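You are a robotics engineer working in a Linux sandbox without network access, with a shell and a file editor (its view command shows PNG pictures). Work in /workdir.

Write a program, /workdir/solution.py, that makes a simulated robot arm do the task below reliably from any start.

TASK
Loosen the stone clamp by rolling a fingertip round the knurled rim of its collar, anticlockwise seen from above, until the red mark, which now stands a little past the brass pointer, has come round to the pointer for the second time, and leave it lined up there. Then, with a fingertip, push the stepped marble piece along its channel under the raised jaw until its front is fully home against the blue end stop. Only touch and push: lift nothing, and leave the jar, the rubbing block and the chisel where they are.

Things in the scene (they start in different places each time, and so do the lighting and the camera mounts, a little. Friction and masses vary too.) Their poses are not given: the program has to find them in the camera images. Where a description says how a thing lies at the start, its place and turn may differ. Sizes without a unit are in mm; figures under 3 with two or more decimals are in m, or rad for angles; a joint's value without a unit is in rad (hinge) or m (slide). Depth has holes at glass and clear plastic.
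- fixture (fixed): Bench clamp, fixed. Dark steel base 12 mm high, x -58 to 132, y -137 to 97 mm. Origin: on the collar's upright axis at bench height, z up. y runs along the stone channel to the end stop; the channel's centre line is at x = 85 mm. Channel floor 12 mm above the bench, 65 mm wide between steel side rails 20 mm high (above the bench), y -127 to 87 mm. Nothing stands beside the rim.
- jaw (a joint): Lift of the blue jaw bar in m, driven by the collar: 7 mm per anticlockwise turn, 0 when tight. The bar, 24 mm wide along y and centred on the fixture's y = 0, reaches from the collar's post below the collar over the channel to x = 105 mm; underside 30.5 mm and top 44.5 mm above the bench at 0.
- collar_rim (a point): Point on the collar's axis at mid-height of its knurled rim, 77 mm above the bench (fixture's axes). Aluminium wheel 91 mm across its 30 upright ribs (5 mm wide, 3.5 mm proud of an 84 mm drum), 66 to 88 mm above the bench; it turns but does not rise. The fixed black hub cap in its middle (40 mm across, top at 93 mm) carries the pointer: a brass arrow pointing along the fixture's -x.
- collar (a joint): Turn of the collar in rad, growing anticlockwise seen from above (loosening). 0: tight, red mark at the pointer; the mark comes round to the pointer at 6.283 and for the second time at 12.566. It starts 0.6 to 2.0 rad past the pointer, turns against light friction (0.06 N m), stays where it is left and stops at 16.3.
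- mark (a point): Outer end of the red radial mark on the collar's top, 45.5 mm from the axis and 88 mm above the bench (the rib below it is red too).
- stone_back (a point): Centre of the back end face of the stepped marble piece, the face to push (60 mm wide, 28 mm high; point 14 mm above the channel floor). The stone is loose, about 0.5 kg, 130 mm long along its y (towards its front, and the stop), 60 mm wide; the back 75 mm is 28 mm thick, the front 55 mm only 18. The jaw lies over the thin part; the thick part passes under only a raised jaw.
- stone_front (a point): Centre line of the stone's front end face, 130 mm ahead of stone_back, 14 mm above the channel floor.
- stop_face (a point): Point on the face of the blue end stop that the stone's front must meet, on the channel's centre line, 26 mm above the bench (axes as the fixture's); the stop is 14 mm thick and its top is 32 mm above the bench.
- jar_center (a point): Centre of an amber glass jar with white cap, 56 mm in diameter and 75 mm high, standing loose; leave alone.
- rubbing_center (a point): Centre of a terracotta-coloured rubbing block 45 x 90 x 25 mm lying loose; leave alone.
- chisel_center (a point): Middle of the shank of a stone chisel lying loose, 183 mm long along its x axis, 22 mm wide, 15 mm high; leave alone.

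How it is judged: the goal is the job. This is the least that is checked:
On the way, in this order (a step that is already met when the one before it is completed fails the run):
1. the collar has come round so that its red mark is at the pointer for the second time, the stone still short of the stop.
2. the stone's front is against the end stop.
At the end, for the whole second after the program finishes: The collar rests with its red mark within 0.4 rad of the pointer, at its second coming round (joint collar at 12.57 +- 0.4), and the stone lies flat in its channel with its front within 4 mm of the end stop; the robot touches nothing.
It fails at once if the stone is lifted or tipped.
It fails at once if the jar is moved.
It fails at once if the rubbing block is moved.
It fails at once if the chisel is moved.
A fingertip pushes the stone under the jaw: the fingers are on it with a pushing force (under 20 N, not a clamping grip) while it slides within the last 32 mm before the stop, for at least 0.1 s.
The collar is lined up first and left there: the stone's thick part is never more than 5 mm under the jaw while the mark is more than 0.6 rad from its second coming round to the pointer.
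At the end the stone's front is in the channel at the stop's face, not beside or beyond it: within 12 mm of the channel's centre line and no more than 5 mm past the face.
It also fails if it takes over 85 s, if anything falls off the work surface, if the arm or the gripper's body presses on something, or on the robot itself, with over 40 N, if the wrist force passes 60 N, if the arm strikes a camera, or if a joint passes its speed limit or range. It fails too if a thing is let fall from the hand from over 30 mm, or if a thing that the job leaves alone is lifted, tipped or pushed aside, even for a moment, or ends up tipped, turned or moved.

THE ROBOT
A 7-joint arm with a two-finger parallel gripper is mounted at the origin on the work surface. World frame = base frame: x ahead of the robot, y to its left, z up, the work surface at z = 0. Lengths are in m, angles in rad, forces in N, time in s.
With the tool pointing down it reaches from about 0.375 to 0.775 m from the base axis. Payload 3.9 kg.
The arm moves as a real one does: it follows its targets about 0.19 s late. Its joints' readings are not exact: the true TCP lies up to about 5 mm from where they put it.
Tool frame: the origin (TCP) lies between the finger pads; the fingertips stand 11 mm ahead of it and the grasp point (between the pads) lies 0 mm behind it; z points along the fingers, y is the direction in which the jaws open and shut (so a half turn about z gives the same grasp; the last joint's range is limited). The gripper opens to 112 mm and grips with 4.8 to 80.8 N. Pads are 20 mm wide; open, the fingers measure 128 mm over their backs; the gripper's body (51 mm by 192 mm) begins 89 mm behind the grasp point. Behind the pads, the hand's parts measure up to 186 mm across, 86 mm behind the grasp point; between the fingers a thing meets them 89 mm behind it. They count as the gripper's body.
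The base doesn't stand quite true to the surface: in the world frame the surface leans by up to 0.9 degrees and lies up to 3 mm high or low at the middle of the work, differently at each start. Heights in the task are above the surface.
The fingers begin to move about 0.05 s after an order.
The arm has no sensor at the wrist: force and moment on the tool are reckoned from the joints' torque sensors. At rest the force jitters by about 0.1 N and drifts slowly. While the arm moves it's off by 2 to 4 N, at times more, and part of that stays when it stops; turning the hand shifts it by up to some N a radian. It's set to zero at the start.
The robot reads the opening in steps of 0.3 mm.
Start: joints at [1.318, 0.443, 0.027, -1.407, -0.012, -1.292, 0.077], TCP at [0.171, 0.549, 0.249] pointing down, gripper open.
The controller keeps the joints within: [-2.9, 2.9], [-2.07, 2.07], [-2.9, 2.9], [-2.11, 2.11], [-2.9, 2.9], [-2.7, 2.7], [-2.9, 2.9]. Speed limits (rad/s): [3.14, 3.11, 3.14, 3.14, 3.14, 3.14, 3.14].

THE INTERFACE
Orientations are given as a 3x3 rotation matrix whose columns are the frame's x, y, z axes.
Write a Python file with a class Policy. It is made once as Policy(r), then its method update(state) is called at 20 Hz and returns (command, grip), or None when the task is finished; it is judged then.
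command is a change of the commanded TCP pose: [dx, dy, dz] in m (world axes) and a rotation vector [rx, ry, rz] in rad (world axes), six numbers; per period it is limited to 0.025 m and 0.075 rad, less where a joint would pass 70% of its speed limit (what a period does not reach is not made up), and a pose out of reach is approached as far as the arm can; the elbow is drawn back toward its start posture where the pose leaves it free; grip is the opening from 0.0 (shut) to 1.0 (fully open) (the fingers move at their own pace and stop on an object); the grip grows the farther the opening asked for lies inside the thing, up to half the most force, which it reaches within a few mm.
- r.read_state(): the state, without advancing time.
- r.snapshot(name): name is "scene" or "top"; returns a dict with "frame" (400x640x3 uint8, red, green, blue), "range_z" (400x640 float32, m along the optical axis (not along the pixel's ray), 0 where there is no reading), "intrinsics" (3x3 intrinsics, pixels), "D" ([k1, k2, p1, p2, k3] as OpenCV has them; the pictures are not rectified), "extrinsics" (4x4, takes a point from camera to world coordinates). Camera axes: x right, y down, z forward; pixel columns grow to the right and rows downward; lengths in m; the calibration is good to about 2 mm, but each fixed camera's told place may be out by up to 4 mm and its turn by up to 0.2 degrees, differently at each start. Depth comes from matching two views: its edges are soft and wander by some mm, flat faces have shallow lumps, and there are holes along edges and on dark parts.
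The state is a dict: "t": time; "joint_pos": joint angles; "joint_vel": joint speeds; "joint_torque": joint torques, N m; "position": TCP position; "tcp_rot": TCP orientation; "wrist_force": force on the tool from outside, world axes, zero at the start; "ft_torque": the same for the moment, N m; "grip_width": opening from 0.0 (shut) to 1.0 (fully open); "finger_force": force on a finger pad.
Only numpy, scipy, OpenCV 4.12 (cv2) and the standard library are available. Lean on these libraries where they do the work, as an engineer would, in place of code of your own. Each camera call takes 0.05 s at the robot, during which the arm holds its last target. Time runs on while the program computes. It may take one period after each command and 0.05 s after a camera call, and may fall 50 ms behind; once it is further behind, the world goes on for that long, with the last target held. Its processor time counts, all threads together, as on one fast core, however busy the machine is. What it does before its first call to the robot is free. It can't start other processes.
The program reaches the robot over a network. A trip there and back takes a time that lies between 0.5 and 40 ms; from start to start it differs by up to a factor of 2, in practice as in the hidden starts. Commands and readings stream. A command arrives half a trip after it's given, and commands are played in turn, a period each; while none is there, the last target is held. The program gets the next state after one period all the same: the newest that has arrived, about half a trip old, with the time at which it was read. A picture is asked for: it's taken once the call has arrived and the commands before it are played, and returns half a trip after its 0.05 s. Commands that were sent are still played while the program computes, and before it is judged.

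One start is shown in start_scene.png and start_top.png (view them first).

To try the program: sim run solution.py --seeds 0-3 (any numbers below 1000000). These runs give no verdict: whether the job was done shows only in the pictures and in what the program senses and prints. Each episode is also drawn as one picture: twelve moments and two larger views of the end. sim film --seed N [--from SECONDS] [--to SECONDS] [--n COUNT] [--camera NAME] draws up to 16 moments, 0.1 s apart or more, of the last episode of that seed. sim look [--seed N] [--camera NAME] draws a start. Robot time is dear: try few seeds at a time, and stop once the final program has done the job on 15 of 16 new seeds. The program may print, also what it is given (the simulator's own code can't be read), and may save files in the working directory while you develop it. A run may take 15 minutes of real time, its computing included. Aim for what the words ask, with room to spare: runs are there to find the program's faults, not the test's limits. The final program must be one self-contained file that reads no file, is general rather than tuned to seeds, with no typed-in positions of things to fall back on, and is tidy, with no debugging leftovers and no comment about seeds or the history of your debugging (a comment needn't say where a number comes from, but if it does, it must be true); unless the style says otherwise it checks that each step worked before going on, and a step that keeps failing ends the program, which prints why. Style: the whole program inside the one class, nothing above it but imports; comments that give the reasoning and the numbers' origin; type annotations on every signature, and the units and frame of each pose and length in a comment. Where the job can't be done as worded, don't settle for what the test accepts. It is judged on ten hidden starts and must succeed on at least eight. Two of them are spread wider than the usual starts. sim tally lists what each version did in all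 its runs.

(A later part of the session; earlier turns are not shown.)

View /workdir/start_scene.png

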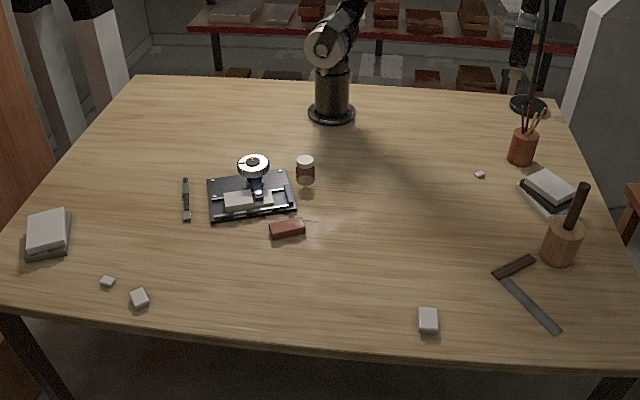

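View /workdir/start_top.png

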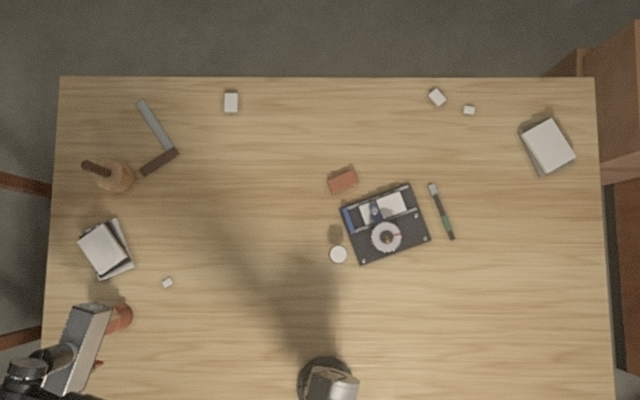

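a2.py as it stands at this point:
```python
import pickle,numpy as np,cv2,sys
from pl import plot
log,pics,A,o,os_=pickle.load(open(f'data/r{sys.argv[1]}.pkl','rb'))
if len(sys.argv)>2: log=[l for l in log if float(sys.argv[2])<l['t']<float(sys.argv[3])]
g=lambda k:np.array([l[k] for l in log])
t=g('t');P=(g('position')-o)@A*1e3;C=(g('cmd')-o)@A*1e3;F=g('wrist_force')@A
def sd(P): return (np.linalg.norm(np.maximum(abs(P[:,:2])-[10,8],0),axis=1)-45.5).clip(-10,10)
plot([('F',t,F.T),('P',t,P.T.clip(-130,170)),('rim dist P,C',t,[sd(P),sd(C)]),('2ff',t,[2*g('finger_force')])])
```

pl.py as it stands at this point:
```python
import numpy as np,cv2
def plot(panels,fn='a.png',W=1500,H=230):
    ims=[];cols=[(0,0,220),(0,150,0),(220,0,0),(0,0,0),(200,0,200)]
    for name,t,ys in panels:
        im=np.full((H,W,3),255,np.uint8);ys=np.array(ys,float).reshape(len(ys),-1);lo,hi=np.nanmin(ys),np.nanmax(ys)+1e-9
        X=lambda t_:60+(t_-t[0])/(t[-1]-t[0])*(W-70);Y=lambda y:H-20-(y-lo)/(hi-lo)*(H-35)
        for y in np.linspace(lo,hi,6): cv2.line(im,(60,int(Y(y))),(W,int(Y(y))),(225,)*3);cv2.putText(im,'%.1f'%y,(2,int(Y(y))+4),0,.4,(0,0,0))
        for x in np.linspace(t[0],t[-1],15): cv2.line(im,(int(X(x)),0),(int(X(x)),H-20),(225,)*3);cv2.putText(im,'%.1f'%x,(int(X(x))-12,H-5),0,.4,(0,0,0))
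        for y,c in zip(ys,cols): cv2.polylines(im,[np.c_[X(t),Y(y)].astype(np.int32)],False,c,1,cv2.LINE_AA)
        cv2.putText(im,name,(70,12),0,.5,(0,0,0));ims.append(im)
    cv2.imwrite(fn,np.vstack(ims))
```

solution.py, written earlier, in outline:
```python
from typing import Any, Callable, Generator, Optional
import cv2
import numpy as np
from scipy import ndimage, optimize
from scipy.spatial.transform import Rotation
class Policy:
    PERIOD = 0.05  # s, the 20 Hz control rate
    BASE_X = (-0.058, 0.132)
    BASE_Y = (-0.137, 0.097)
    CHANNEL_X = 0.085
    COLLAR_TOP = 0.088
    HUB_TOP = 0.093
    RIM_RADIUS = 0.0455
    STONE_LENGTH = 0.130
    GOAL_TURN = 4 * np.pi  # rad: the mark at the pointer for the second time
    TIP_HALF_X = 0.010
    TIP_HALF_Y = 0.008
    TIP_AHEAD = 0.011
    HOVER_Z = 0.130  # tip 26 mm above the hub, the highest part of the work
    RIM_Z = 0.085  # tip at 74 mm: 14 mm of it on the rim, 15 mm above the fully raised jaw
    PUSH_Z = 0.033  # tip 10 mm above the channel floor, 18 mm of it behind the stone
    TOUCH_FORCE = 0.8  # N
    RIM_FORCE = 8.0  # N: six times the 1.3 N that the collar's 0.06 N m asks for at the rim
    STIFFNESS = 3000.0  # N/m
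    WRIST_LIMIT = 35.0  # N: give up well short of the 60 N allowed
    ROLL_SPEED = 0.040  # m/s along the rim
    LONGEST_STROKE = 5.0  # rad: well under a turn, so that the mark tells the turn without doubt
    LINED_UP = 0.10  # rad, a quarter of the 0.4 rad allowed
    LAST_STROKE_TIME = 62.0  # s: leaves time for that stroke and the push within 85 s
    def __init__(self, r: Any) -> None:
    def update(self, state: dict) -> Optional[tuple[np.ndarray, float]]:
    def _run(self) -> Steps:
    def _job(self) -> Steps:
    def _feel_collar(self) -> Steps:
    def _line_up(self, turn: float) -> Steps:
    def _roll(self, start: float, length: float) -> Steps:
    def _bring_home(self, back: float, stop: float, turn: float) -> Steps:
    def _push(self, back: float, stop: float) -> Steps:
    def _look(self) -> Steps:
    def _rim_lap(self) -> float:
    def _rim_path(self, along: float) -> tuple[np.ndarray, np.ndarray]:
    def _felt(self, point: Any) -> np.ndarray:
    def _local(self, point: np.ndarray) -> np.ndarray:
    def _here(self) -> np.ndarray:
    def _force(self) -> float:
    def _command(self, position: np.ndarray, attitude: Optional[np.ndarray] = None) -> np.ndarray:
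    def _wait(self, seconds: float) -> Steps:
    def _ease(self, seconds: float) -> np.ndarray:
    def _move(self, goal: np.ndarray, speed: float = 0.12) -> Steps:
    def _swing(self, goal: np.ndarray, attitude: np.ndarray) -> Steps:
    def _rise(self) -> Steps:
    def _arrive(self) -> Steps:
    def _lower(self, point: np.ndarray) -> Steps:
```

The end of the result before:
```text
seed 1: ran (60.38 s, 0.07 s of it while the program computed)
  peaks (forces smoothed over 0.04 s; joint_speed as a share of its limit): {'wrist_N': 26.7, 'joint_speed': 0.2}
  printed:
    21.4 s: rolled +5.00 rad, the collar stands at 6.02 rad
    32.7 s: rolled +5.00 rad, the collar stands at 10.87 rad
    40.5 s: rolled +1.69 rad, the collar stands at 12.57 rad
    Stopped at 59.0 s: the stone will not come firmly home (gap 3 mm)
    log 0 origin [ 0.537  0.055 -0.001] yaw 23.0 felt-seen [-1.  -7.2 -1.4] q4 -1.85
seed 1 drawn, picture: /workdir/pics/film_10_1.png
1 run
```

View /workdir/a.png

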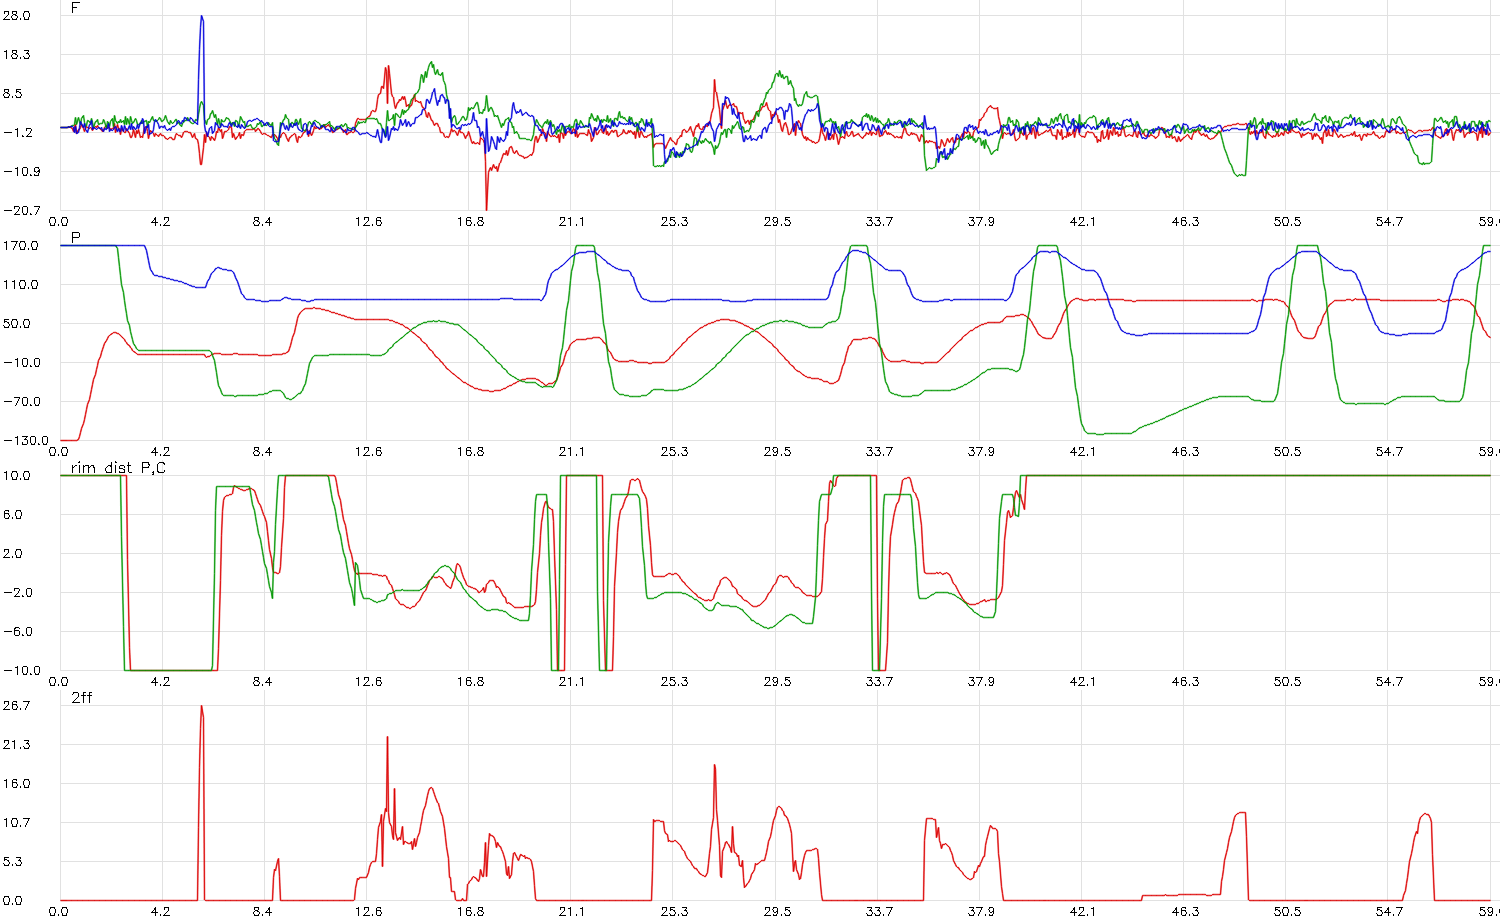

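```bash
cd /workdir; python3 a2.py 0 12 20; cat > a3.py <<'E'
import pickle,numpy as np,cv2,sys
from solution import Policy
from pl import plot
log,pics,A,o,os_=pickle.load(open(f'data/r{sys.argv[1]}.pkl','rb'))
p=Policy.__new__(Policy);p.axes=A;p.origin_seen=os_
ims=[]
for s in pics:
    print(p._read_mark(s),np.array(p._read_channel(s))*1e3)
    g=np.arange(-140,140,.7)/1e3
    ims.append(p._sample(s,p._seen(.04-g[60:-60,None],-g[None],.035)).astype(np.uint8))
while len(ims)%3: ims.append(ims[0]*0)
cv2.imwrite('b.png',np.vstack([np.hstack(ims[i:i+3]) for i in range(0,len(ims),3)])[...,::-1])
for l in log:
    P=(l['position']-o)@A*1e3
    if P[2]<40 and l['finger_force']>0 and int(l['t']*20)%4==0: print(round(l['t'],2),P.round(1),round(2*l['finger_force'],2))
ys=np.arange(-.135,.105,.0005);xs=.085+np.linspace(-.022,.022,12)[:,None]
plot([(str(i),ys*1e3,p._sample(pics[i],p._seen(xs,ys,.04)).mean(0).T) for i in (0,-1)],'c.png')
E
python3 a3.py 0
```

View /workdir/a.png

View /workdir/b.png

View /workdir/c.png

```text
1.6755160819145565 [-103.           74.64131646]
6.021385919380437 [-103.           74.66989247]
4.590215932745087 [-103.           74.73099235]
0.0 [-103.           74.62318677]
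0.0 [-56.5         76.64097845]
0.0 [-56.5         76.63516033]
44.62 [  84.6 -109.5   31. ] 0.6
44.83 [  85.2 -106.9   33. ] 0.64
45.02 [  85.2 -104.    33.6] 0.62
45.23 [  85.2 -100.9   33.7] 0.61
45.42 [ 85.1 -97.8  33.7] 0.62
45.62 [ 85.2 -94.5  33.7] 0.65
45.83 [ 85.3 -91.1  33.7] 0.66
46.02 [ 85.3 -87.8  33.7] 0.68
46.23 [ 85.3 -84.5  33.7] 0.69
46.42 [ 85.3 -81.3  33.7] 0.7
46.62 [ 85.3 -78.1  33.6] 0.71
46.83 [ 85.3 -74.9  33.6] 0.71
47.02 [ 85.3 -71.7  33.6] 0.71
47.23 [ 85.3 -68.5  33.6] 0.7
47.42 [ 85.3 -66.   33.6] 0.67
47.62 [ 85.3 -64.6  33.6] 0.69
47.83 [ 85.2 -63.1  33.6] 0.69
48.02 [ 85.3 -63.   33.7] 5.35
48.23 [ 85.3 -62.9  34. ] 8.58
48.42 [ 85.3 -62.8  34.3] 11.33
48.62 [ 85.3 -62.8  34.4] 11.93
48.83 [ 85.3 -62.8  34.4] 11.94
55.4 [ 84.7 -63.3  32.1] 0.63
55.6 [ 84.9 -63.   33.2] 4.11
55.8 [ 84.9 -62.9  33.8] 7.82
56.0 [ 84.9 -62.9  34.1] 10.28
56.2 [ 84.9 -62.8  34.4] 11.71
56.4 [ 84.8 -62.8  34.4] 11.67
56.6 [ 84.8 -62.9  34.4] 6.17
```

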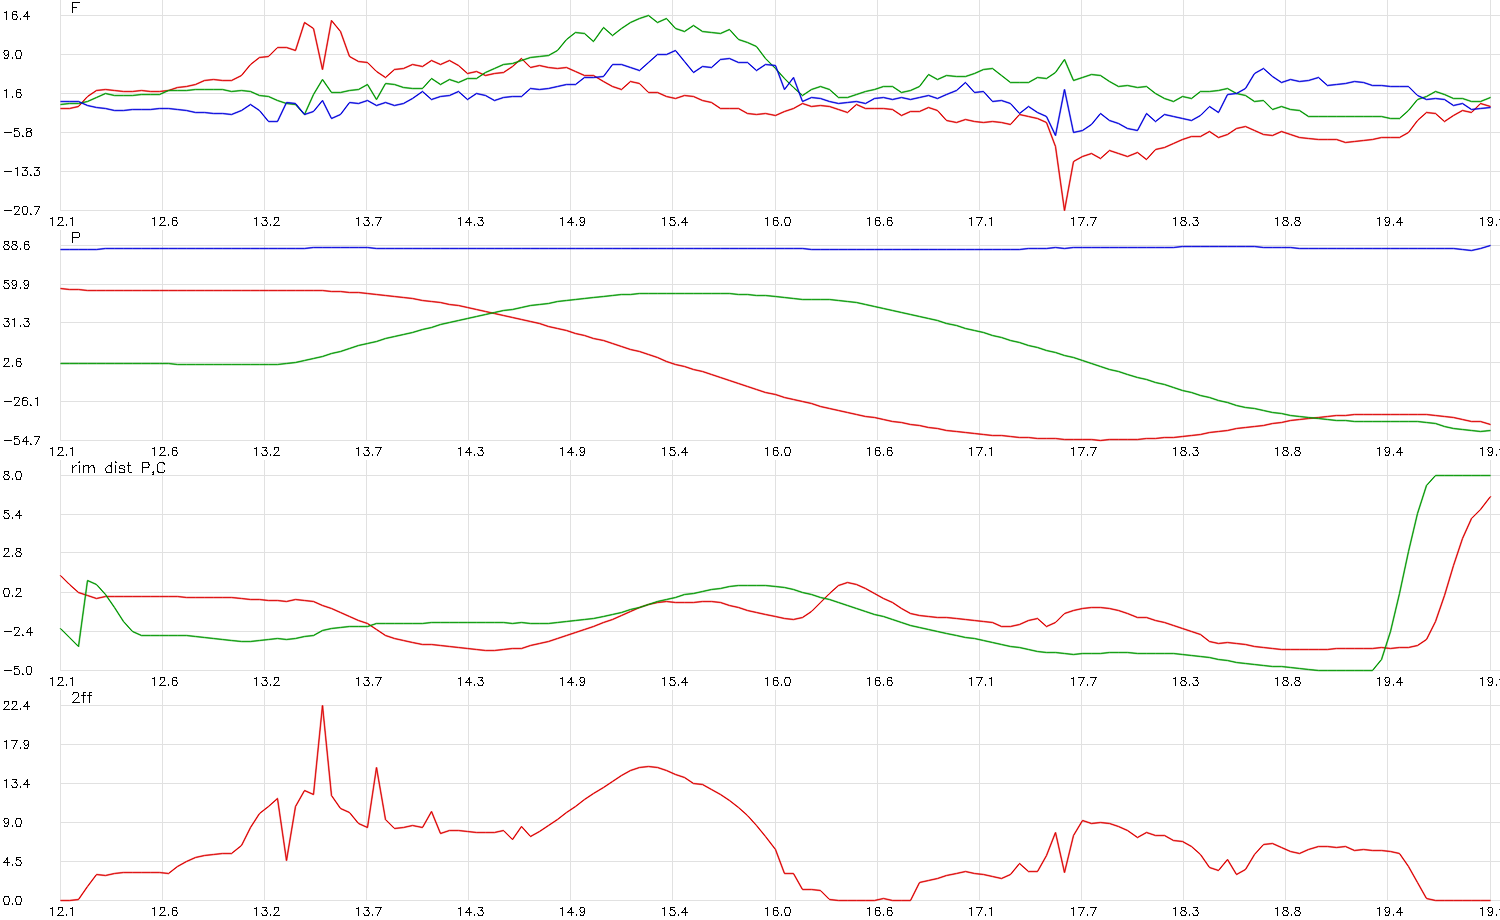

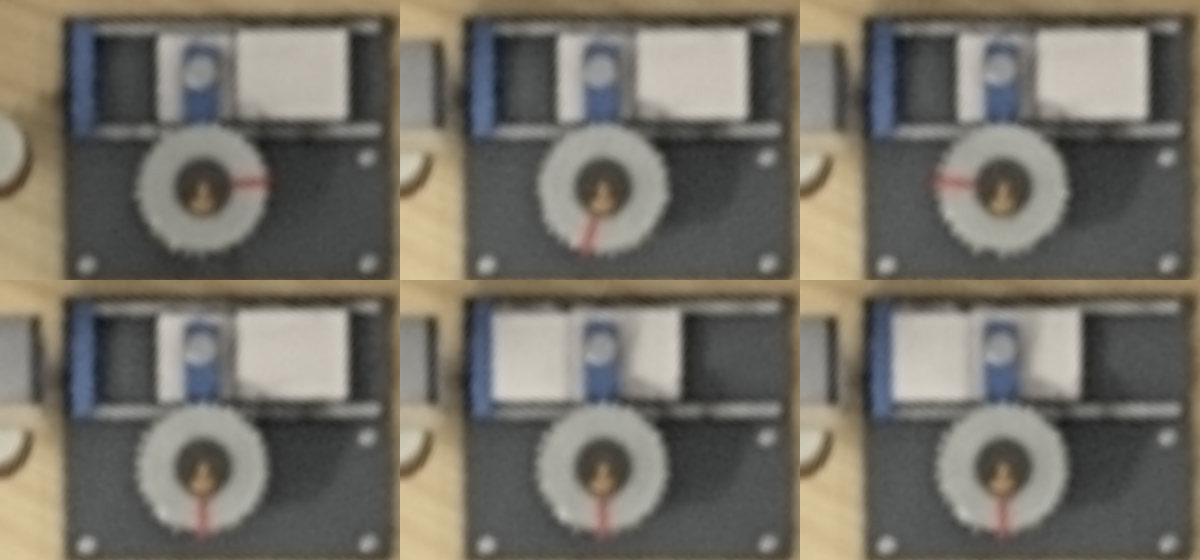

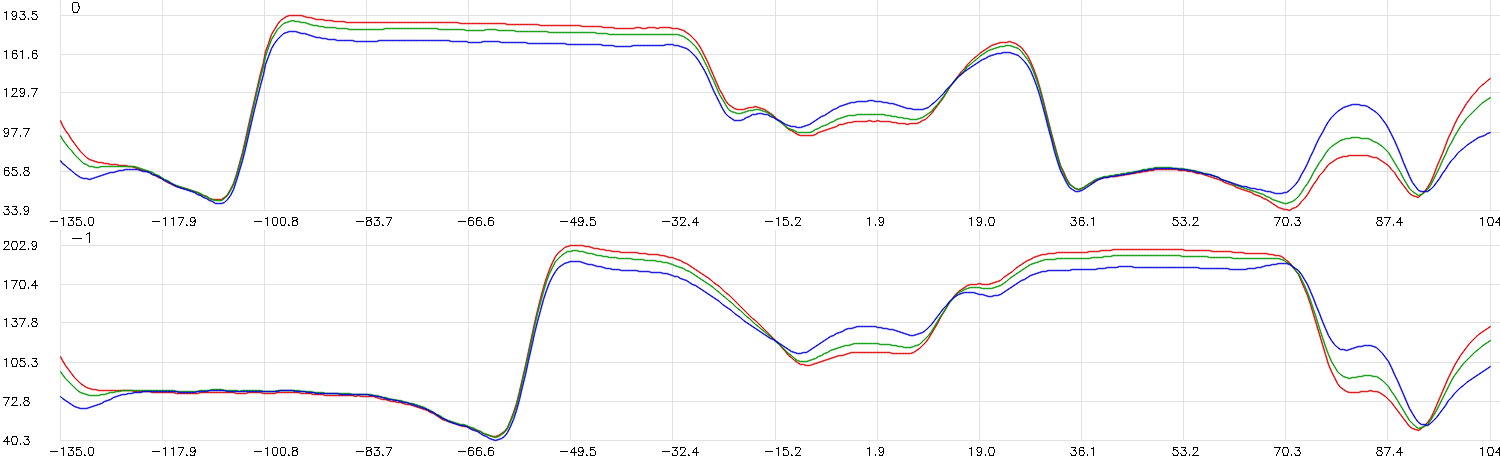

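```bash
cd /workdir; cat > a4.py <<'E'
import pickle,numpy as np,sys
R=[]
for n in sys.argv[1:]:
    log,pics,A,o,os_=pickle.load(open(f'data/r{n}.pkl','rb'))
    for l in log:
        P=(l['position']-o)@A*1e3
        if 80<P[2]<92 and l['finger_force']>1 and l['t']>12:
            q=np.maximum(abs(P[:2])-[10,8],0);R.append((np.degrees(np.arctan2(q[1],q[0])),np.linalg.norm(q)-45.5,2*l['finger_force']))
R=np.array(R)
for a in range(0,91,7):
    m=abs(R[:,0]-a)<3.5
    if m.any(): print(a,m.sum(),R[m,1].mean().round(2),R[m,1].std().round(2),R[m,2].mean().round(1),R[m,2].std().round(1), (-3*np.sin(np.radians(2*a))).round(2))
E
python3 a4.py 0
```

```text
0 49 -0.55 0.45 7.0 3.6 -0.0
7 13 -1.59 0.22 7.7 2.7 -0.73
14 23 -2.35 0.32 8.6 4.1 -1.41
21 20 -2.66 0.43 6.6 2.4 -2.01
28 15 -2.84 0.53 5.0 2.1 -2.49
35 17 -2.86 0.69 4.1 1.8 -2.82
42 16 -3.24 0.57 4.8 1.8 -2.98
49 23 -3.35 0.38 5.1 1.4 -2.97
56 25 -2.68 0.5 5.8 1.5 -2.78
63 14 -2.58 0.53 5.5 1.8 -2.43
70 16 -1.96 0.48 5.3 2.3 -1.93
77 18 -1.58 0.4 7.3 2.7 -1.32
84 15 -1.1 0.29 9.7 3.0 -0.62
```

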